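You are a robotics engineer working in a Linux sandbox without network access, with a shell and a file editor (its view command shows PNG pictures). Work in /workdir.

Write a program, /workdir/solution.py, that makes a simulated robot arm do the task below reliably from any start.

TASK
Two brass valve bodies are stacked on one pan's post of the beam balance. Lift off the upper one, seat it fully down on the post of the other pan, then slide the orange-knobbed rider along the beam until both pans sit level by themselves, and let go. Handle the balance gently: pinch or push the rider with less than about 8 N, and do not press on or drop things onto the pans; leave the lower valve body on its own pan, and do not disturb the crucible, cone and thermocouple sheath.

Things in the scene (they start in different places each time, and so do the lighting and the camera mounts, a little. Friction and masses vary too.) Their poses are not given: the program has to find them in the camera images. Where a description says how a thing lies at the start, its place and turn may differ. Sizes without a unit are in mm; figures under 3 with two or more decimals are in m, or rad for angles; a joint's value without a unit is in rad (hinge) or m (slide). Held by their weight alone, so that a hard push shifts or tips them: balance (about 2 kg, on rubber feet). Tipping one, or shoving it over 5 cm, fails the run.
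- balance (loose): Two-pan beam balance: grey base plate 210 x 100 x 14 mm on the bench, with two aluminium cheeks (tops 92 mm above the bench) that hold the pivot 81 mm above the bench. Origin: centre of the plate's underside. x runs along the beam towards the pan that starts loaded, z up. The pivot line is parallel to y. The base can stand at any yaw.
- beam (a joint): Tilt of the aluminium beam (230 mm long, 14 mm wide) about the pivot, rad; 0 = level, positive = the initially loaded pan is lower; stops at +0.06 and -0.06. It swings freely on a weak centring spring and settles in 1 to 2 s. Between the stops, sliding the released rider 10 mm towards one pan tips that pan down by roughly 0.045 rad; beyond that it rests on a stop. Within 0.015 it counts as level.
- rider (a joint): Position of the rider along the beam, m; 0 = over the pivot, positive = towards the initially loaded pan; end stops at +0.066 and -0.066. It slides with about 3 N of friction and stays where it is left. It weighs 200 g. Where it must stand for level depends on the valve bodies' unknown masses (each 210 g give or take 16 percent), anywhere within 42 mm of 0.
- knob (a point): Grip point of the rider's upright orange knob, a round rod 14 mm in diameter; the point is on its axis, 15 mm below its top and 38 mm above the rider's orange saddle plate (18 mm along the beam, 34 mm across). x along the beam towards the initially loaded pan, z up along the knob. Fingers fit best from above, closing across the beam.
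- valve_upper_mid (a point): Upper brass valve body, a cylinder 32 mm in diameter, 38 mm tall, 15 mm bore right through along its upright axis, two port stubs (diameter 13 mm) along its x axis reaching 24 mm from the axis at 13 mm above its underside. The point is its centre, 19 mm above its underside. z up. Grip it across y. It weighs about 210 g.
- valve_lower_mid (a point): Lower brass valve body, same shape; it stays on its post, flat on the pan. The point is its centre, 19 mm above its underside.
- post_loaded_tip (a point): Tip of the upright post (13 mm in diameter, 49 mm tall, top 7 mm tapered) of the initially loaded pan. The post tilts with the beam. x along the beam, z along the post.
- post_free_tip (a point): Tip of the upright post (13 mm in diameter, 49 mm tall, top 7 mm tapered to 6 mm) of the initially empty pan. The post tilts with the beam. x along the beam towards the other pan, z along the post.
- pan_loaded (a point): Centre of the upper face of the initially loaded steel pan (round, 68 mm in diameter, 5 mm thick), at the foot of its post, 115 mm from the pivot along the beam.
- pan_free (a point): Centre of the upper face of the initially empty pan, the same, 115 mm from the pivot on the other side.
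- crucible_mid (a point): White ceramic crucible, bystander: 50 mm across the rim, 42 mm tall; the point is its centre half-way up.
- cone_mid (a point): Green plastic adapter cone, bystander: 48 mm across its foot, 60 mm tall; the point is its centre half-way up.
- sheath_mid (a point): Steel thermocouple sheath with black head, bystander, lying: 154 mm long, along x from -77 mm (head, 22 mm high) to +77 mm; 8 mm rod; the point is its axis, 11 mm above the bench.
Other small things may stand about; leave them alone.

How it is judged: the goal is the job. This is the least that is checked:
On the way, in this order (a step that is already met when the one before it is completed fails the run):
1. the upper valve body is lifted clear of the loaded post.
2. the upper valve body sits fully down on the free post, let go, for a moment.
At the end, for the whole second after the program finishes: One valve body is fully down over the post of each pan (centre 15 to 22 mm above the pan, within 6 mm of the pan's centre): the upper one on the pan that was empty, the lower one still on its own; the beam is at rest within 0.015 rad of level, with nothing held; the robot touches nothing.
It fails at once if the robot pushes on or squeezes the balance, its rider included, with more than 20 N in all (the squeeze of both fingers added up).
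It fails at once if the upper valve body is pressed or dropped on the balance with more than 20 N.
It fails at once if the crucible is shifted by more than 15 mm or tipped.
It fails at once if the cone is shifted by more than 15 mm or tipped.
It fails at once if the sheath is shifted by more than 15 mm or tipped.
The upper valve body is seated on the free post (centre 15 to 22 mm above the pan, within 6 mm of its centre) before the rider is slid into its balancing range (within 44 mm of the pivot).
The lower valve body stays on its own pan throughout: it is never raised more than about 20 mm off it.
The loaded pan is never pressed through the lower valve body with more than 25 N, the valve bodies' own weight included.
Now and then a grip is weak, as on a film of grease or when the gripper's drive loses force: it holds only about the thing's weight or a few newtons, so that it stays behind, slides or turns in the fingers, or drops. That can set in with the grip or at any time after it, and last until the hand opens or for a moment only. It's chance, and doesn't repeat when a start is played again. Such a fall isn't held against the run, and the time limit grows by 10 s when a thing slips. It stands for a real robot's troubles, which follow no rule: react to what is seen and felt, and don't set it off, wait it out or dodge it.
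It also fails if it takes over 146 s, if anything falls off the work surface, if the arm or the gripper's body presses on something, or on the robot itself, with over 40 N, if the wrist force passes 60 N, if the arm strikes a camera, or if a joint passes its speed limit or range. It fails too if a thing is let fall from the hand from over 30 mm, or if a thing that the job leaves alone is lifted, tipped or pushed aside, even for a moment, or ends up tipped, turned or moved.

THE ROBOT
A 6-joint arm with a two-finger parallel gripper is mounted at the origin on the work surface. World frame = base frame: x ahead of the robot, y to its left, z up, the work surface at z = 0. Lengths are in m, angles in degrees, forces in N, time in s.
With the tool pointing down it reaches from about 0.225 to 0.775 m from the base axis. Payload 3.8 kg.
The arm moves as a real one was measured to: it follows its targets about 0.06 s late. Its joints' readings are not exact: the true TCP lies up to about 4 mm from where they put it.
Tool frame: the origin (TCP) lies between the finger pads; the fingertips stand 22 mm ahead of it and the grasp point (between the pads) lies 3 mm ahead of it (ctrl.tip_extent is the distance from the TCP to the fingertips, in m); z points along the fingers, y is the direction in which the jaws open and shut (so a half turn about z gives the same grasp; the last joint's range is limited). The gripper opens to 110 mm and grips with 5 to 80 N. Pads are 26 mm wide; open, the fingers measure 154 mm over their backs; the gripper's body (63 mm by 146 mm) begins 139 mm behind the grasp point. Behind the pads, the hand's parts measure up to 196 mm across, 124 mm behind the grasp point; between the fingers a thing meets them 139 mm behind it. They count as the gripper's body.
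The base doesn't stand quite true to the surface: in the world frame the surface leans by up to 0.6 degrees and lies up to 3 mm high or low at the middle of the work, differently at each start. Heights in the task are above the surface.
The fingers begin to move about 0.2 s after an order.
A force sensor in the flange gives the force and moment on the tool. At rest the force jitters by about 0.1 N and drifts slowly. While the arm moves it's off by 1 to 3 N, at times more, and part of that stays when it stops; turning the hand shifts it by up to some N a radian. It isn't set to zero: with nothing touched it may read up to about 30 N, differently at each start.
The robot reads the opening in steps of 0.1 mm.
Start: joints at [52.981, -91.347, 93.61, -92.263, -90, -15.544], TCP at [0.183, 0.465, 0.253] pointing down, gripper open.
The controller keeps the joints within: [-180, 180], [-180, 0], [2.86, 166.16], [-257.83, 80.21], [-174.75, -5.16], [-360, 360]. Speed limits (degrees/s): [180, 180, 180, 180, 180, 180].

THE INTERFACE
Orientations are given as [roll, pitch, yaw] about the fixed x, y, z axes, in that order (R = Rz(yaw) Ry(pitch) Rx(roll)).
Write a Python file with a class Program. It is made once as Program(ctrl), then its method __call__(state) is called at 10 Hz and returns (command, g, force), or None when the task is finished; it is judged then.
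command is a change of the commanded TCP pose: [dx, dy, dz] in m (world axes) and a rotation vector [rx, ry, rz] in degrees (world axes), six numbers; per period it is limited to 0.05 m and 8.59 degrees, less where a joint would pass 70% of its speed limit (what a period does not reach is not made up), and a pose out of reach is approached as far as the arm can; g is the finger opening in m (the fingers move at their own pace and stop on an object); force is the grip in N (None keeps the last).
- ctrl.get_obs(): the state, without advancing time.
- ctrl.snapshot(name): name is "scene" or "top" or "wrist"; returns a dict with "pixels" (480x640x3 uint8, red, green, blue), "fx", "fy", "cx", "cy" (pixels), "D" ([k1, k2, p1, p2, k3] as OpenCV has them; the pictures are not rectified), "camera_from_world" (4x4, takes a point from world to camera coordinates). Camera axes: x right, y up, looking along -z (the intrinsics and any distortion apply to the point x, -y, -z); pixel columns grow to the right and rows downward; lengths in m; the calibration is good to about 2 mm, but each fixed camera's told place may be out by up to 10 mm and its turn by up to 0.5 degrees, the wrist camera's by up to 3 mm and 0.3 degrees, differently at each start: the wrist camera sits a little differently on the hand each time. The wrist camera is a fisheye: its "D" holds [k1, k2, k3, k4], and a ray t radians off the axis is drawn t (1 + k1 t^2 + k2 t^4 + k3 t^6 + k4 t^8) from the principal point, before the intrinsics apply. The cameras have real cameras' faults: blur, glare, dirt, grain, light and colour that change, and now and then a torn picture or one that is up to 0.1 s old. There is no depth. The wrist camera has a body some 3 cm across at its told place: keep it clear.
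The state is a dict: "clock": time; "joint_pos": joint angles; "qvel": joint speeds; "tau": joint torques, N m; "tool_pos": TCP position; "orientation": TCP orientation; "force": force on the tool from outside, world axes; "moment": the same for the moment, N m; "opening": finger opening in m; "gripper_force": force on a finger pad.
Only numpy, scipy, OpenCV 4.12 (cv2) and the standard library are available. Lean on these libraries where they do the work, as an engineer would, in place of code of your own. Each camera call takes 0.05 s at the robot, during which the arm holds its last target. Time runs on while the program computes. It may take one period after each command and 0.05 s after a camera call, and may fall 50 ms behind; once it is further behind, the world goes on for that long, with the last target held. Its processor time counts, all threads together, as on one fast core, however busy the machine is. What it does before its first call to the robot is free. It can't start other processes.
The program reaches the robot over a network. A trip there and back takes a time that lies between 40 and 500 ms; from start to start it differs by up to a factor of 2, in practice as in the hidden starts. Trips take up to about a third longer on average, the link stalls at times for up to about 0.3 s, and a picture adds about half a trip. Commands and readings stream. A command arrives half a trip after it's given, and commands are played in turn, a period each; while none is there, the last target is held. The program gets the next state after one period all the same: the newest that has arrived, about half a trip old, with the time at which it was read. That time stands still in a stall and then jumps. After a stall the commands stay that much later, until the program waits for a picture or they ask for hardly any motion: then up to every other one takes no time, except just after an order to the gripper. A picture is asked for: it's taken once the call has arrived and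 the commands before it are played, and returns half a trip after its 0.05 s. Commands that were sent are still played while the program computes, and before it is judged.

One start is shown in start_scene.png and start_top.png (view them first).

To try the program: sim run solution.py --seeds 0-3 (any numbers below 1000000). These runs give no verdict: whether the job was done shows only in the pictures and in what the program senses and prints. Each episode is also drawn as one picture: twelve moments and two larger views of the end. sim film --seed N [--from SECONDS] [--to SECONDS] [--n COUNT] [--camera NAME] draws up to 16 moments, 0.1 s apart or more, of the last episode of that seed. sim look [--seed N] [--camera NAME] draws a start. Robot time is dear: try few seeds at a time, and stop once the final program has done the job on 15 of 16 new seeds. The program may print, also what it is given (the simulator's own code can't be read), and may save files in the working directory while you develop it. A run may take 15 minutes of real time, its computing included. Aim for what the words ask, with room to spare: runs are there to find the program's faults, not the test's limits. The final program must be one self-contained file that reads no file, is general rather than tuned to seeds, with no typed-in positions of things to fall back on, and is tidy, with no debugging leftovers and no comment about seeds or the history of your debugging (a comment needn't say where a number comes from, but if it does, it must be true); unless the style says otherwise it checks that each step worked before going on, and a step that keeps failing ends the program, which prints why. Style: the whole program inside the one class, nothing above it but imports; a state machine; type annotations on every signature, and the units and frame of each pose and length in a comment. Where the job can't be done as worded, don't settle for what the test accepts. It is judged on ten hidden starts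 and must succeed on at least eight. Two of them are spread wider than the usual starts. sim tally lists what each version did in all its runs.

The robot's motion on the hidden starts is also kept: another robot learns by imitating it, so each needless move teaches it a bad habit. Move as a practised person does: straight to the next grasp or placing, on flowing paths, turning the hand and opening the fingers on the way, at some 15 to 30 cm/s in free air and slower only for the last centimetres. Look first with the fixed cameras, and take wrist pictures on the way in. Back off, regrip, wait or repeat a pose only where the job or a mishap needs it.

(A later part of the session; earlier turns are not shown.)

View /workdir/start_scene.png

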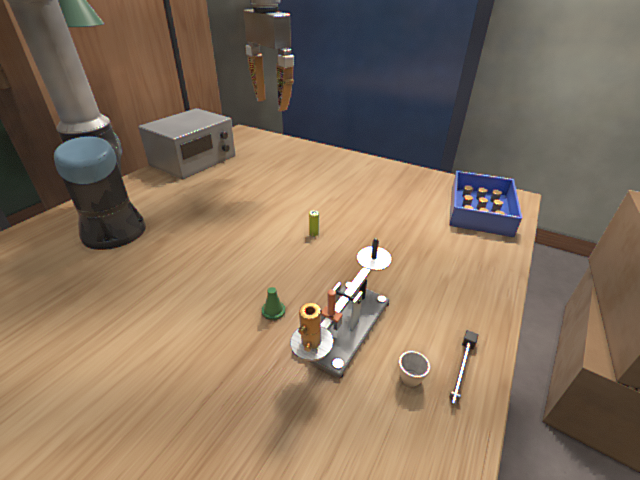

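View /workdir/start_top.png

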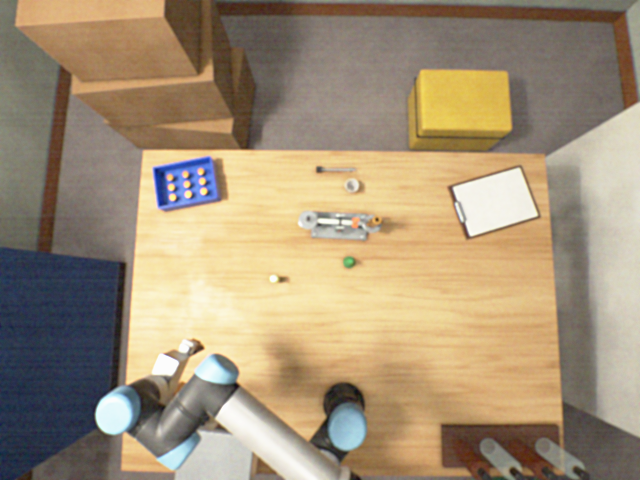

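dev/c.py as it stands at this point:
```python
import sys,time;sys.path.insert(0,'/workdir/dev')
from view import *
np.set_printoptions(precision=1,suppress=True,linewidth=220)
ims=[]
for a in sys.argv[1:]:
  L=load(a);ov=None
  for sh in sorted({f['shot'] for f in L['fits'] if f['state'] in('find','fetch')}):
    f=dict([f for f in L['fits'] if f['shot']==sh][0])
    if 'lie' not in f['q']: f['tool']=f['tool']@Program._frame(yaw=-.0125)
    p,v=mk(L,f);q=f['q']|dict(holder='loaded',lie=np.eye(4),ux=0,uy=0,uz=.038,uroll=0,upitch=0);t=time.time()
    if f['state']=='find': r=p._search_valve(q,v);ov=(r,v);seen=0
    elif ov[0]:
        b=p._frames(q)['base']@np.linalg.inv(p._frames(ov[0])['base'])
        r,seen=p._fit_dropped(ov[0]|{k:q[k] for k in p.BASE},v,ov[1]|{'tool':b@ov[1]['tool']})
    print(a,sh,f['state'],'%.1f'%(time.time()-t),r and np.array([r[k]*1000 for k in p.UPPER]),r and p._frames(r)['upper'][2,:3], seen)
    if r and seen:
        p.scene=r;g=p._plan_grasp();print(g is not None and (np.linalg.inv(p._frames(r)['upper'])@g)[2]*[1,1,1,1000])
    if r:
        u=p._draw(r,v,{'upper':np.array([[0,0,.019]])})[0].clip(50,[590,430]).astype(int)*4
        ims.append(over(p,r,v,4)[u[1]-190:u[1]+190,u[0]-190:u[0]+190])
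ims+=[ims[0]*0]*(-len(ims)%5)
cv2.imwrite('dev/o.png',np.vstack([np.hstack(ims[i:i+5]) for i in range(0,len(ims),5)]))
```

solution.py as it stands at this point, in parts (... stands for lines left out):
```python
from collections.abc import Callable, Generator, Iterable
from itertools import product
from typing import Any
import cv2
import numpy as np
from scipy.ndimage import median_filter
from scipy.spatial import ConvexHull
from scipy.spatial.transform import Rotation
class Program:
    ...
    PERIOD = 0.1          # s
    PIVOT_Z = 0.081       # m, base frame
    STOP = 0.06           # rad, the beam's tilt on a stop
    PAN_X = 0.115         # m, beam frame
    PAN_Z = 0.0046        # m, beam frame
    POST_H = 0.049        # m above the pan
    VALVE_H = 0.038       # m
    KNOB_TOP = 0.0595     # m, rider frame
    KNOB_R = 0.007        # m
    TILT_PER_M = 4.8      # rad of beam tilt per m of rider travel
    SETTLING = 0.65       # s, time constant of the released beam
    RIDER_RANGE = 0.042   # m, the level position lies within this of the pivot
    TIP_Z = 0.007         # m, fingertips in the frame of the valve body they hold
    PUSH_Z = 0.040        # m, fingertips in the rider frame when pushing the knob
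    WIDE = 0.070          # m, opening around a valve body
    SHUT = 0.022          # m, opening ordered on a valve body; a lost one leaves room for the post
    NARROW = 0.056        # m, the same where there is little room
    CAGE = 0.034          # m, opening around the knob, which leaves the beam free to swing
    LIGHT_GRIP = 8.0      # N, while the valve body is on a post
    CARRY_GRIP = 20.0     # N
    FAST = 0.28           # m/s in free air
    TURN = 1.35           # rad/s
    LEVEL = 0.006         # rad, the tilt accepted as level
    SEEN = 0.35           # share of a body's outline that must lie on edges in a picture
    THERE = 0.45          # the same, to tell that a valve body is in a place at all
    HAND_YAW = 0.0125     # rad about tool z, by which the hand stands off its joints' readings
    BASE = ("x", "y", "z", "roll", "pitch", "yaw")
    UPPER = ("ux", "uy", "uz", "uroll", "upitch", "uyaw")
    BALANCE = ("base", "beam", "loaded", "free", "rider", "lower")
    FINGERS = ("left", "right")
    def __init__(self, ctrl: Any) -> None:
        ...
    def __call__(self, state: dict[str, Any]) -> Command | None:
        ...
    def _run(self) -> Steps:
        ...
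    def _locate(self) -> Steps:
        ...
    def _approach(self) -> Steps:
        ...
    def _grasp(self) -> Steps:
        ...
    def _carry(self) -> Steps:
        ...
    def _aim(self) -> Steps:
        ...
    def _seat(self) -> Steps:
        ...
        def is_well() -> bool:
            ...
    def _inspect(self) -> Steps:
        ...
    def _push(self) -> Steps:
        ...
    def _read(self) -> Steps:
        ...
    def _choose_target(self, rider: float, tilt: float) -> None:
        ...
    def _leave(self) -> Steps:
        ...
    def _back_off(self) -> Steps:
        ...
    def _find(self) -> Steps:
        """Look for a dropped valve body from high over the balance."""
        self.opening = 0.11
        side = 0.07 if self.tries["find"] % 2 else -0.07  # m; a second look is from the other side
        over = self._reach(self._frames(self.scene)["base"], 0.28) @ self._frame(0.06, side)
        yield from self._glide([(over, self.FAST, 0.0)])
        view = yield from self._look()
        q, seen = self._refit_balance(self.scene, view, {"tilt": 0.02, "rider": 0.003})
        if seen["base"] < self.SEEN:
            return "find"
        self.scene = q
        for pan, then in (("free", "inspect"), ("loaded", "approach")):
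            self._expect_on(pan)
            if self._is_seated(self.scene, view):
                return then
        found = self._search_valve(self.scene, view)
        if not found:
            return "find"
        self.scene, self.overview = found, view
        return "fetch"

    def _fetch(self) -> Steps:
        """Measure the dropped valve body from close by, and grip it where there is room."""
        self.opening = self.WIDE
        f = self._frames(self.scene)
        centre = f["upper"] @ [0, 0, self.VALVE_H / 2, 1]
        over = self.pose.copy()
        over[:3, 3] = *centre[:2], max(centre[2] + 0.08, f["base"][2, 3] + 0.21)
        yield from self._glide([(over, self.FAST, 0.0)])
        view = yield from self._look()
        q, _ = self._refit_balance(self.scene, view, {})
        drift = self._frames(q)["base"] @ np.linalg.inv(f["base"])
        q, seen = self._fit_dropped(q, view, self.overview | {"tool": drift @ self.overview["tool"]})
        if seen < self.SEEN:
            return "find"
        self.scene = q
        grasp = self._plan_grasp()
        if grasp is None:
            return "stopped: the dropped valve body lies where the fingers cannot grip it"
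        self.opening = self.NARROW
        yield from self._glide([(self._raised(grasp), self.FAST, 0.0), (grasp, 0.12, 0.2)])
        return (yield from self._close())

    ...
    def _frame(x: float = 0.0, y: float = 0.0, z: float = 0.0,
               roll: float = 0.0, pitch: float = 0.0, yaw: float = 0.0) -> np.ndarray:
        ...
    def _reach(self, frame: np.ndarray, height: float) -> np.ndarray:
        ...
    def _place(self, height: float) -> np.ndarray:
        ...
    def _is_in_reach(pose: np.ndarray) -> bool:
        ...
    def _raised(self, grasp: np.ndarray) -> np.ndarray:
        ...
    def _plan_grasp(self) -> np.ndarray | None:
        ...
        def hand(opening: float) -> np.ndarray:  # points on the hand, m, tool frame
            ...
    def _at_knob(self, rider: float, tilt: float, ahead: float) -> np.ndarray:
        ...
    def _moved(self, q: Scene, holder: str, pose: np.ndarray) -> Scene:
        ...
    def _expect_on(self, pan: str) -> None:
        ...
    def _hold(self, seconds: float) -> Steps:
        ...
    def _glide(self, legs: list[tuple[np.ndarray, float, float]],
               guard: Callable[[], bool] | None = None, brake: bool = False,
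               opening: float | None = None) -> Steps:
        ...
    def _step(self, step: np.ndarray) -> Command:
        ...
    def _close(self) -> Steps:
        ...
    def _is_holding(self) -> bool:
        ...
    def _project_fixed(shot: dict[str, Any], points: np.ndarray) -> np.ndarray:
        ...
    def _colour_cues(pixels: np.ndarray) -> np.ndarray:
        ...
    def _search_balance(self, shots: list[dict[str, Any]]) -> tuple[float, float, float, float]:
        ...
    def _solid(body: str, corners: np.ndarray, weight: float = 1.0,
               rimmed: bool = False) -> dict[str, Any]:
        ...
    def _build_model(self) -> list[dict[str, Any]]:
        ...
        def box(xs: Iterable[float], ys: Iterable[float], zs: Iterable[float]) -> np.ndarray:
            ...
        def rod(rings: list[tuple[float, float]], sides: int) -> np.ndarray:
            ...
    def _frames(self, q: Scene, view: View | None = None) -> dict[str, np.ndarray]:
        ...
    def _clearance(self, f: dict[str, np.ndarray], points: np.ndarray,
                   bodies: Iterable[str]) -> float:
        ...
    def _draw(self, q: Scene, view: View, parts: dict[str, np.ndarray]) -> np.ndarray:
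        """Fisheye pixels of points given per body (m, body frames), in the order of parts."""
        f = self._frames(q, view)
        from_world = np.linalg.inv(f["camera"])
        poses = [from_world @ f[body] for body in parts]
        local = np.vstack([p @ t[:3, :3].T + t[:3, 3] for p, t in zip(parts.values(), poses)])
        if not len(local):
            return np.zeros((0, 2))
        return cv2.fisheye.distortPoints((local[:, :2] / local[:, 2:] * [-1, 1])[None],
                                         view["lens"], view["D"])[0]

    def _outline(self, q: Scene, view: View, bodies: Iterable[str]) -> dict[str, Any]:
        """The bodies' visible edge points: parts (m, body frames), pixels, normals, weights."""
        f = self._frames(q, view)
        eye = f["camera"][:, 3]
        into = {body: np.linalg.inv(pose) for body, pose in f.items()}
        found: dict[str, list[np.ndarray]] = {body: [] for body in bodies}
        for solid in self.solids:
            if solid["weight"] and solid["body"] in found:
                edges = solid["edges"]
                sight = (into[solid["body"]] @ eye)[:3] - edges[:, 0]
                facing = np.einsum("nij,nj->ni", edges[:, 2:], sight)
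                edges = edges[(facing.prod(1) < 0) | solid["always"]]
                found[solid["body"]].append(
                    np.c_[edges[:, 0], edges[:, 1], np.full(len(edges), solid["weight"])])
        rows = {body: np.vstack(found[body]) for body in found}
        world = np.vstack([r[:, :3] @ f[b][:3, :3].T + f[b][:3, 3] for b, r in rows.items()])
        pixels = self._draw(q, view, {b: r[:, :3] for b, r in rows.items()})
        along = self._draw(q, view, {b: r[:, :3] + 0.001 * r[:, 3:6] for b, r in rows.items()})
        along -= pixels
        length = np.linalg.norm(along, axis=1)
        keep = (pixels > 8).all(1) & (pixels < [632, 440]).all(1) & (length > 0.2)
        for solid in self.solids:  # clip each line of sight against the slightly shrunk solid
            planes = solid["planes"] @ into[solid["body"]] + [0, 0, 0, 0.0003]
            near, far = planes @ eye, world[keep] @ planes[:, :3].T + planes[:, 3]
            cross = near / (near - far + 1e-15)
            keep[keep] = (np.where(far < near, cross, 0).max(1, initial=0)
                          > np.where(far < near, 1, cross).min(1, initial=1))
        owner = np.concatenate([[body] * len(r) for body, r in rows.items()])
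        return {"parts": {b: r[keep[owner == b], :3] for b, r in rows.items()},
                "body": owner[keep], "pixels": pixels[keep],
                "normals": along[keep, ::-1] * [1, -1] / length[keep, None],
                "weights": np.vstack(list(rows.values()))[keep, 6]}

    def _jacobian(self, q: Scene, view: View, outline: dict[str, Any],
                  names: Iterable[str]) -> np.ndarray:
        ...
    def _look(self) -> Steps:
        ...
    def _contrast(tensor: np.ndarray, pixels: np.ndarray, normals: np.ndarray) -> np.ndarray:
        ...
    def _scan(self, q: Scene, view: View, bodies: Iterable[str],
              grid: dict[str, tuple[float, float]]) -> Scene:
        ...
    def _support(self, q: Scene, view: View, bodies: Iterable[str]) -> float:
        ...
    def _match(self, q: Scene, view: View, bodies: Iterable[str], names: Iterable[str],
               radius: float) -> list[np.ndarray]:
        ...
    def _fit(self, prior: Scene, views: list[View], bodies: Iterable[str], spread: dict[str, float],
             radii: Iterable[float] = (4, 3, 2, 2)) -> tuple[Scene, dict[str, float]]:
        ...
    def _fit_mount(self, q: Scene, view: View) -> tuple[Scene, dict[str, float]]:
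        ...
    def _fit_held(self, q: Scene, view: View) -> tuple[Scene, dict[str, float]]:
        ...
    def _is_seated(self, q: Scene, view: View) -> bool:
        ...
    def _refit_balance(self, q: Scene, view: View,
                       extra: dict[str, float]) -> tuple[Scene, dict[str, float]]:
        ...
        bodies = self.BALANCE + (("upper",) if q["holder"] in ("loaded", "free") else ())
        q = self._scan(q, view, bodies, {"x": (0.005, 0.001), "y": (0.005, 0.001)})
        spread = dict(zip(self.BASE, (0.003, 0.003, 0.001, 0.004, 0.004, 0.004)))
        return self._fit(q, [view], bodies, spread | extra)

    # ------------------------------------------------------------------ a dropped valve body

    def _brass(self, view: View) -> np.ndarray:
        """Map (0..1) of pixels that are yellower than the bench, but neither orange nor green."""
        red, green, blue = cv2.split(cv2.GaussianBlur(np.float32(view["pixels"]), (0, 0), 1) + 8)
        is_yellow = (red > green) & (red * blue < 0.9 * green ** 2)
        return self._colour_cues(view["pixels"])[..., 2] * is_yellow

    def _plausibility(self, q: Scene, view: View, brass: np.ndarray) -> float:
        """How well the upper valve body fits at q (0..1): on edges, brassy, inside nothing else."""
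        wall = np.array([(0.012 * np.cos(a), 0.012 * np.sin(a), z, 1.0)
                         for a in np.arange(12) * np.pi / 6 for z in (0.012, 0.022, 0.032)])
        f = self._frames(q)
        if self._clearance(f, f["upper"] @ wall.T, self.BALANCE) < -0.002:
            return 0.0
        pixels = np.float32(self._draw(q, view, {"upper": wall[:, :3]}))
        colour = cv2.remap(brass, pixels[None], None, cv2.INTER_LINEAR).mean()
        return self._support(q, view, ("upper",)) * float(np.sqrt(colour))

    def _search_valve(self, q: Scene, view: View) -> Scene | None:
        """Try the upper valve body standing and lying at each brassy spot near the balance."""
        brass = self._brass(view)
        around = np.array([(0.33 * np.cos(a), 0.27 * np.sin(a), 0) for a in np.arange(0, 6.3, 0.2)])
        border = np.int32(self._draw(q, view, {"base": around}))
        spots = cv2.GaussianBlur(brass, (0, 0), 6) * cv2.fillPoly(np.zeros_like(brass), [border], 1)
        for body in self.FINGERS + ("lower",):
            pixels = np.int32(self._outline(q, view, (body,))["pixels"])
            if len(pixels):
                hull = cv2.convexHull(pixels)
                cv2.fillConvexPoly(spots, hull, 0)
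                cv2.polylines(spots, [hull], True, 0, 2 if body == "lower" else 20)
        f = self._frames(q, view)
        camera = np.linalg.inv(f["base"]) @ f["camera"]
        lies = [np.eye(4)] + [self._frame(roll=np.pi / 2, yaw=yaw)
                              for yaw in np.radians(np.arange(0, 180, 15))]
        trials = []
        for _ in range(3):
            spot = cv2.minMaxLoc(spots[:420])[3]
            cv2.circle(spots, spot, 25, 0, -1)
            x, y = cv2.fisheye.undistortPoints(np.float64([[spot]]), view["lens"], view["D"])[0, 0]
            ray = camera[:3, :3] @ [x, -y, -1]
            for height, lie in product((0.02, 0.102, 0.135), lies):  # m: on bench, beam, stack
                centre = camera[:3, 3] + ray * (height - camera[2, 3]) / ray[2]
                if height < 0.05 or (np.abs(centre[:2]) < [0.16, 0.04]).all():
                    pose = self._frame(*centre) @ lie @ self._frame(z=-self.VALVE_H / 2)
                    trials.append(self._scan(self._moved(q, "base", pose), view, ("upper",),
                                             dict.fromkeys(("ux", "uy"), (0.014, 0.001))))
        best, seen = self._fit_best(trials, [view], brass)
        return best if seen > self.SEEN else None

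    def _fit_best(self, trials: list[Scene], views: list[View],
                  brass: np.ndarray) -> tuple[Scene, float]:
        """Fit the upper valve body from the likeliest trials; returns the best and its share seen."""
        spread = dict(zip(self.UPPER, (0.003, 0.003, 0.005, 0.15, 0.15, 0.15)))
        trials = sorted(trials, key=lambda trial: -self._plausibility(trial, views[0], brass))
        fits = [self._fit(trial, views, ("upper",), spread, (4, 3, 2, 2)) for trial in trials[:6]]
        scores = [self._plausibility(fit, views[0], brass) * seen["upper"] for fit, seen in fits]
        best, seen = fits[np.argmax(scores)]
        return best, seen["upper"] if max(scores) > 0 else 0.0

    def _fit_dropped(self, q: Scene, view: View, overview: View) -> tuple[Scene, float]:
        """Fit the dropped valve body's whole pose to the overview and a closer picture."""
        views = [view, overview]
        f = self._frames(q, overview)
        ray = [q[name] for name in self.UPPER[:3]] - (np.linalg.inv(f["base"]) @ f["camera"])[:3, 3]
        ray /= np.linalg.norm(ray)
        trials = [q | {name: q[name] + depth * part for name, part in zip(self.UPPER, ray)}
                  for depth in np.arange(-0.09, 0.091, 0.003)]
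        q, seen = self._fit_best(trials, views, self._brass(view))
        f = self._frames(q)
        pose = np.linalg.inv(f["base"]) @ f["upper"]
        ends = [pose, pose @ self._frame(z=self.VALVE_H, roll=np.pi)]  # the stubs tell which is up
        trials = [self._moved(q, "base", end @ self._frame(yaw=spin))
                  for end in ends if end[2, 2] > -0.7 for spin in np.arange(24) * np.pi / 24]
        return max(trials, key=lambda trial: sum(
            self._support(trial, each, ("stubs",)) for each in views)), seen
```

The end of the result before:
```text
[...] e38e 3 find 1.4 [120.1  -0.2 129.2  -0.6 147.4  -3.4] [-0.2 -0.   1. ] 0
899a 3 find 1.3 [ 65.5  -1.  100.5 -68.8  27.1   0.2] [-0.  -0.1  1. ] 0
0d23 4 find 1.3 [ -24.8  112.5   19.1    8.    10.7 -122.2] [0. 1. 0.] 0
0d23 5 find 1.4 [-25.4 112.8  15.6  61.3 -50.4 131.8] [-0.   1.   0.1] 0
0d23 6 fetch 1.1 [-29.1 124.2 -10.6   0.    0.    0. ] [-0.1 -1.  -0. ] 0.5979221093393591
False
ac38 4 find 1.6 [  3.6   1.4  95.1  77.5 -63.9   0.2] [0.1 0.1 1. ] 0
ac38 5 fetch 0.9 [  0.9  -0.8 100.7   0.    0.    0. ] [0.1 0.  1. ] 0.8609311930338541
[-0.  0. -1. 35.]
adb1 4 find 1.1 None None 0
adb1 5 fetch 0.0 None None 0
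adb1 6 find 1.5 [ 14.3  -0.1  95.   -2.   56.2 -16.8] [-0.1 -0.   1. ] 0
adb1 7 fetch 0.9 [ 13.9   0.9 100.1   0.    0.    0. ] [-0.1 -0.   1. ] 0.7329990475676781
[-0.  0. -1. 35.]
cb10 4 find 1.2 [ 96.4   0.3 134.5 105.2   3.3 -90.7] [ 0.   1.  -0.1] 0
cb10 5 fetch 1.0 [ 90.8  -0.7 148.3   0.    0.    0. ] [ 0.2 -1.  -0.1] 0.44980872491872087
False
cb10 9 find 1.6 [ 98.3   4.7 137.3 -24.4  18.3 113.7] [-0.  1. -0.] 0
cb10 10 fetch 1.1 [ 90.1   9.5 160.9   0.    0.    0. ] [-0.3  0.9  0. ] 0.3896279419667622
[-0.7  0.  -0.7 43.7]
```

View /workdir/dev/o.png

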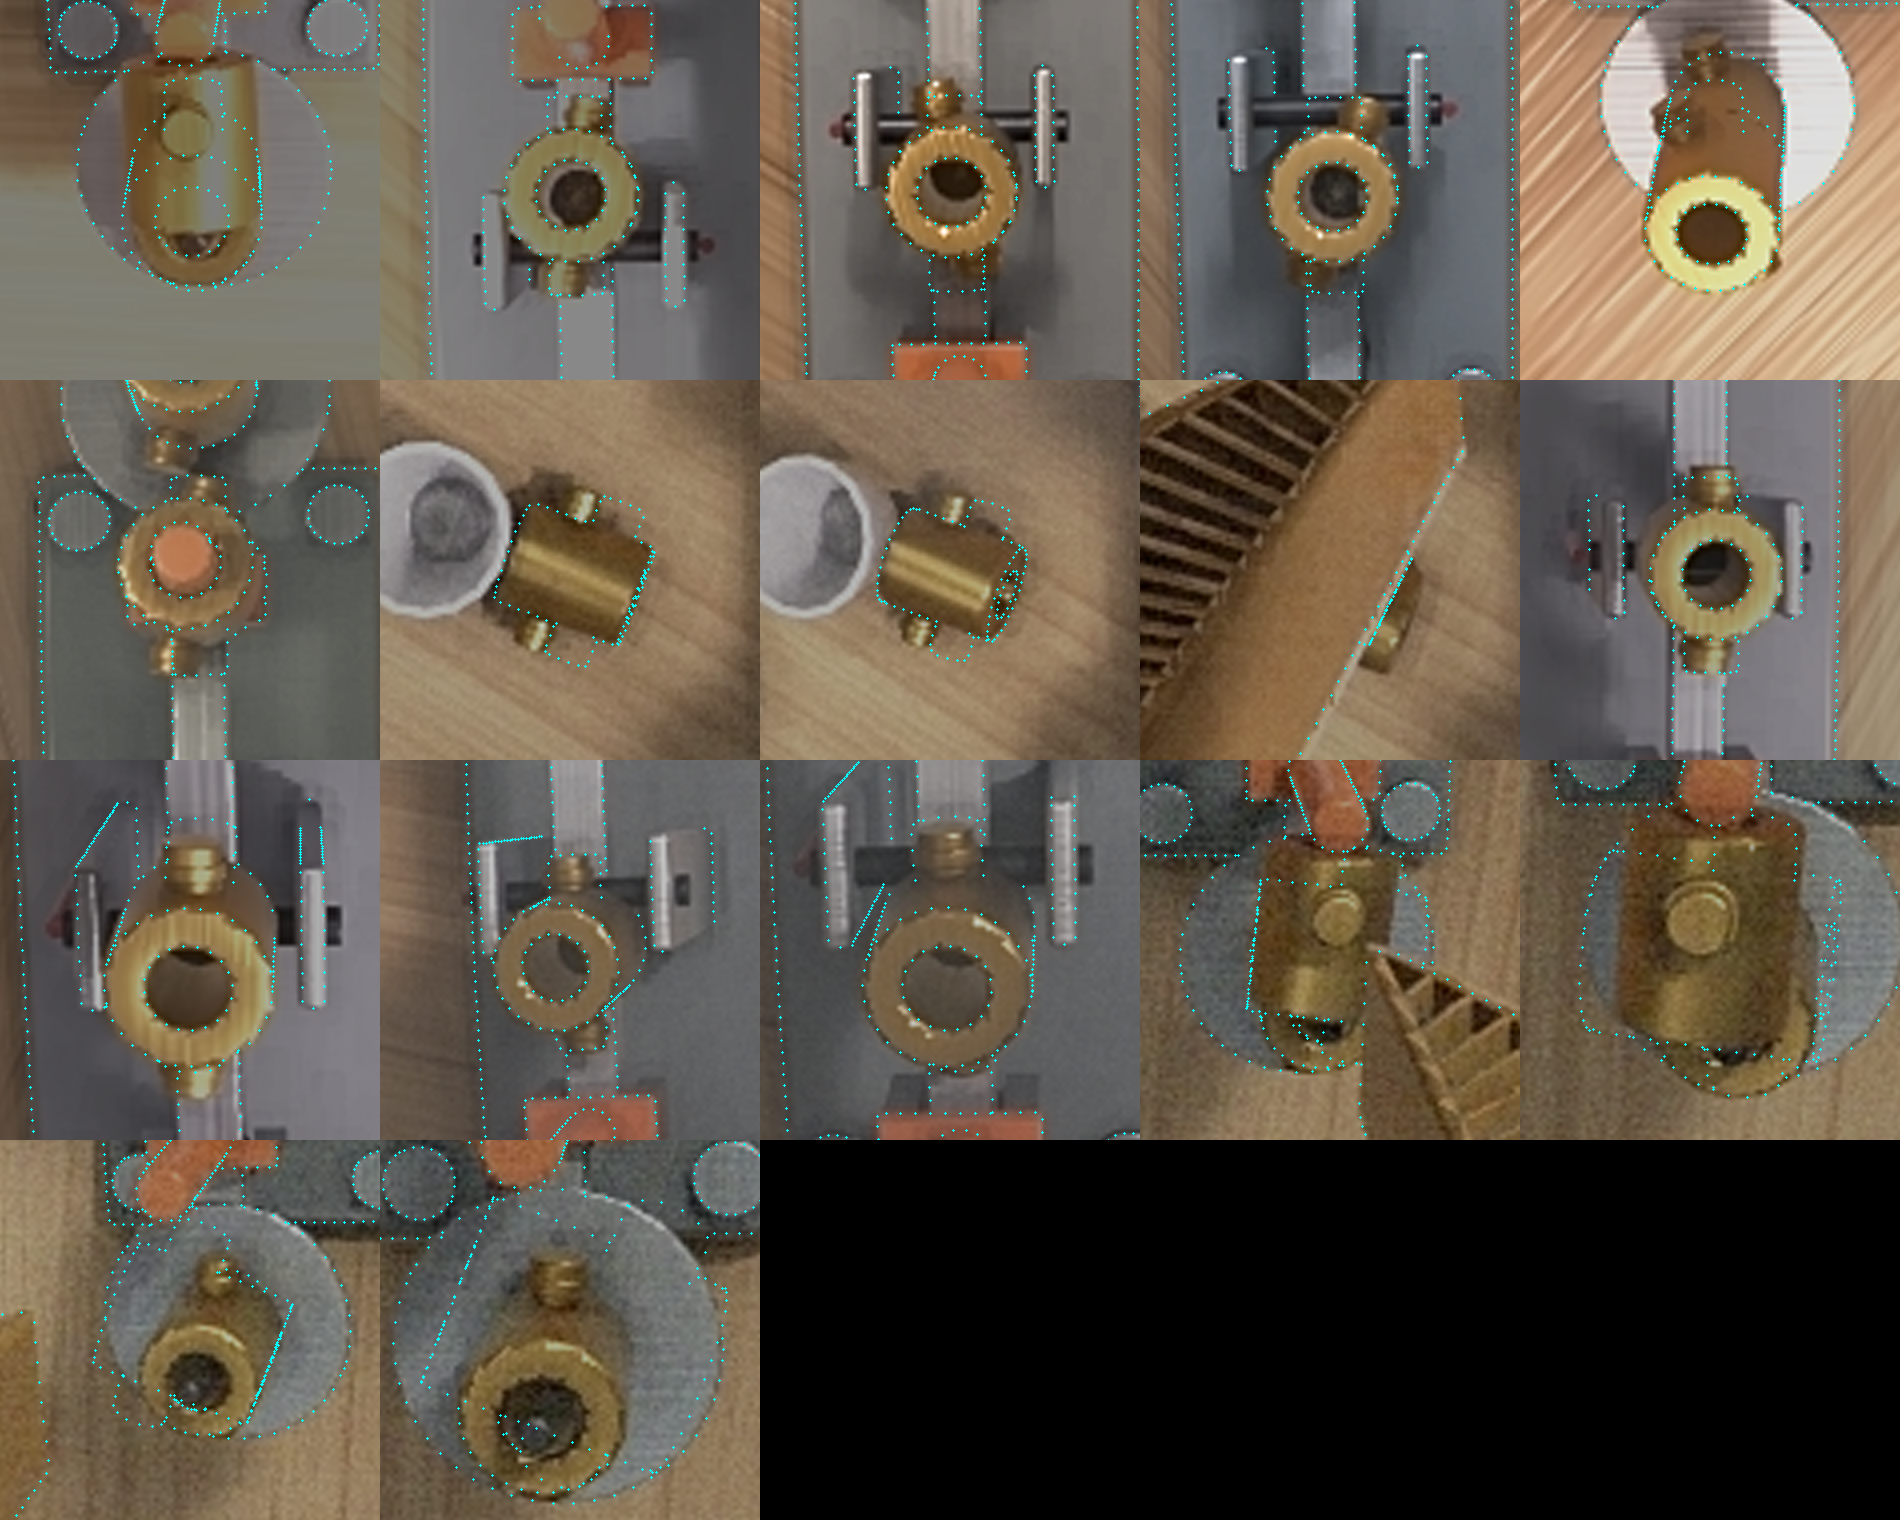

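```bash
cd /workdir; python3 - <<'E'
s=open('solution.py').read()
def R(a,b):
    global s
    assert a in s,a
    s=s.replace(a,b)
def SEC(a,b,new):
    global s
    i=s.index(a);j=s.index(b,i) if b else len(s);s=s[:i]+new+s[j:]
SEC("    def _brass","    def _plausibility",'''    def _brass(self, q: Scene, view: View) -> np.ndarray:
        """Map (0..1) of brass-coloured pixels that the fingers and lower body do not account for."""
        red, green, blue = cv2.split(cv2.GaussianBlur(np.float32(view["pixels"]), (0, 0), 1) + 8)
        is_yellow = (red > green) & (red * blue < 0.9 * green ** 2)
        brass = self._colour_cues(view["pixels"])[..., 2] * is_yellow
        for body, rest, rim in (("left", 0.0, 12), ("right", 0.0, 12), ("lower", 0.1, 2)):
            points = np.vstack([s["edges"][:, 0] for s in self.solids if s["body"] == body])
            hull = cv2.convexHull(np.int32(self._draw(q, view, {body: points})))
            keep = cv2.fillConvexPoly(np.ones_like(brass), hull, rest)
            brass *= cv2.polylines(keep, [hull], True, rest, rim)
        return brass

''')
SEC('''        for body in self.FINGERS + ("lower",):''','''        f = self._frames(q, view)
        camera''','')
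R("self._brass(view)","self._brass(q, view)")
R("self.BALANCE) < -0.002","self.BALANCE) < -0.003")
R("(0.02, 0.102, 0.135), lies):  # m: on bench, beam, stack","(0.02, 0.102, 0.14), lies):  # m: on bench, beam, stack")
R("trials[:6]]","trials[:8]]")
R("        if seen < self.SEEN:","        if seen < 0.5:")
R('0.28) @ self._frame(0.06, side)','0.31) @ self._frame(0.075, side)')
open('solution.py','w').write(s)
E
python3 dev/c.py 3b3e e38e 899a adb1 cb10
```

View /workdir/dev/o.png

```text
3b3e 5 find 1.3 [ 83.5   1.  137.6 -85.3  37.5  39.9] [-0.  -0.1  1. ] 0
e38e 3 find 1.6 [118.    0.3 133.3   2.5 171.5 -65.9] [-0.2 -0.   1. ] 0
899a 3 find 1.8 [ 65.5  -1.  100.5 -68.8  27.1   0.2] [-0.  -0.1  1. ] 0
adb1 4 find 1.4 None None 0
adb1 5 fetch 0.0 None None 0
adb1 6 find 1.5 [ 14.3  -0.1  95.   -2.   56.2 -16.8] [-0.1 -0.   1. ] 0
adb1 7 fetch 1.0 [ 13.9   0.9 100.1   0.    0.    0. ] [-0.1 -0.   1. ] 0.7329990475676781
[-0.  0. -1. 35.]
cb10 4 find 1.1 [ 92.6  -0.4 144.7 103.4  14.2 -91.3] [-0.   1.  -0.1] 0
cb10 5 fetch 1.2 [ 90.5  -0.7 148.7   0.    0.    0. ] [ 0.2 -1.  -0.1] 0.4523271005364913
False
cb10 9 find 1.9 [ -53.9  -21.8  103.9 -229.3    6.9   11.1] [0.  1.  0.2] 0
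cb10 10 fetch 1.2 [-48.8  -7.3 165.4   0.    0.    0. ] [ 0.5 -0.8  0.2] 0.45737189372987236
False
```

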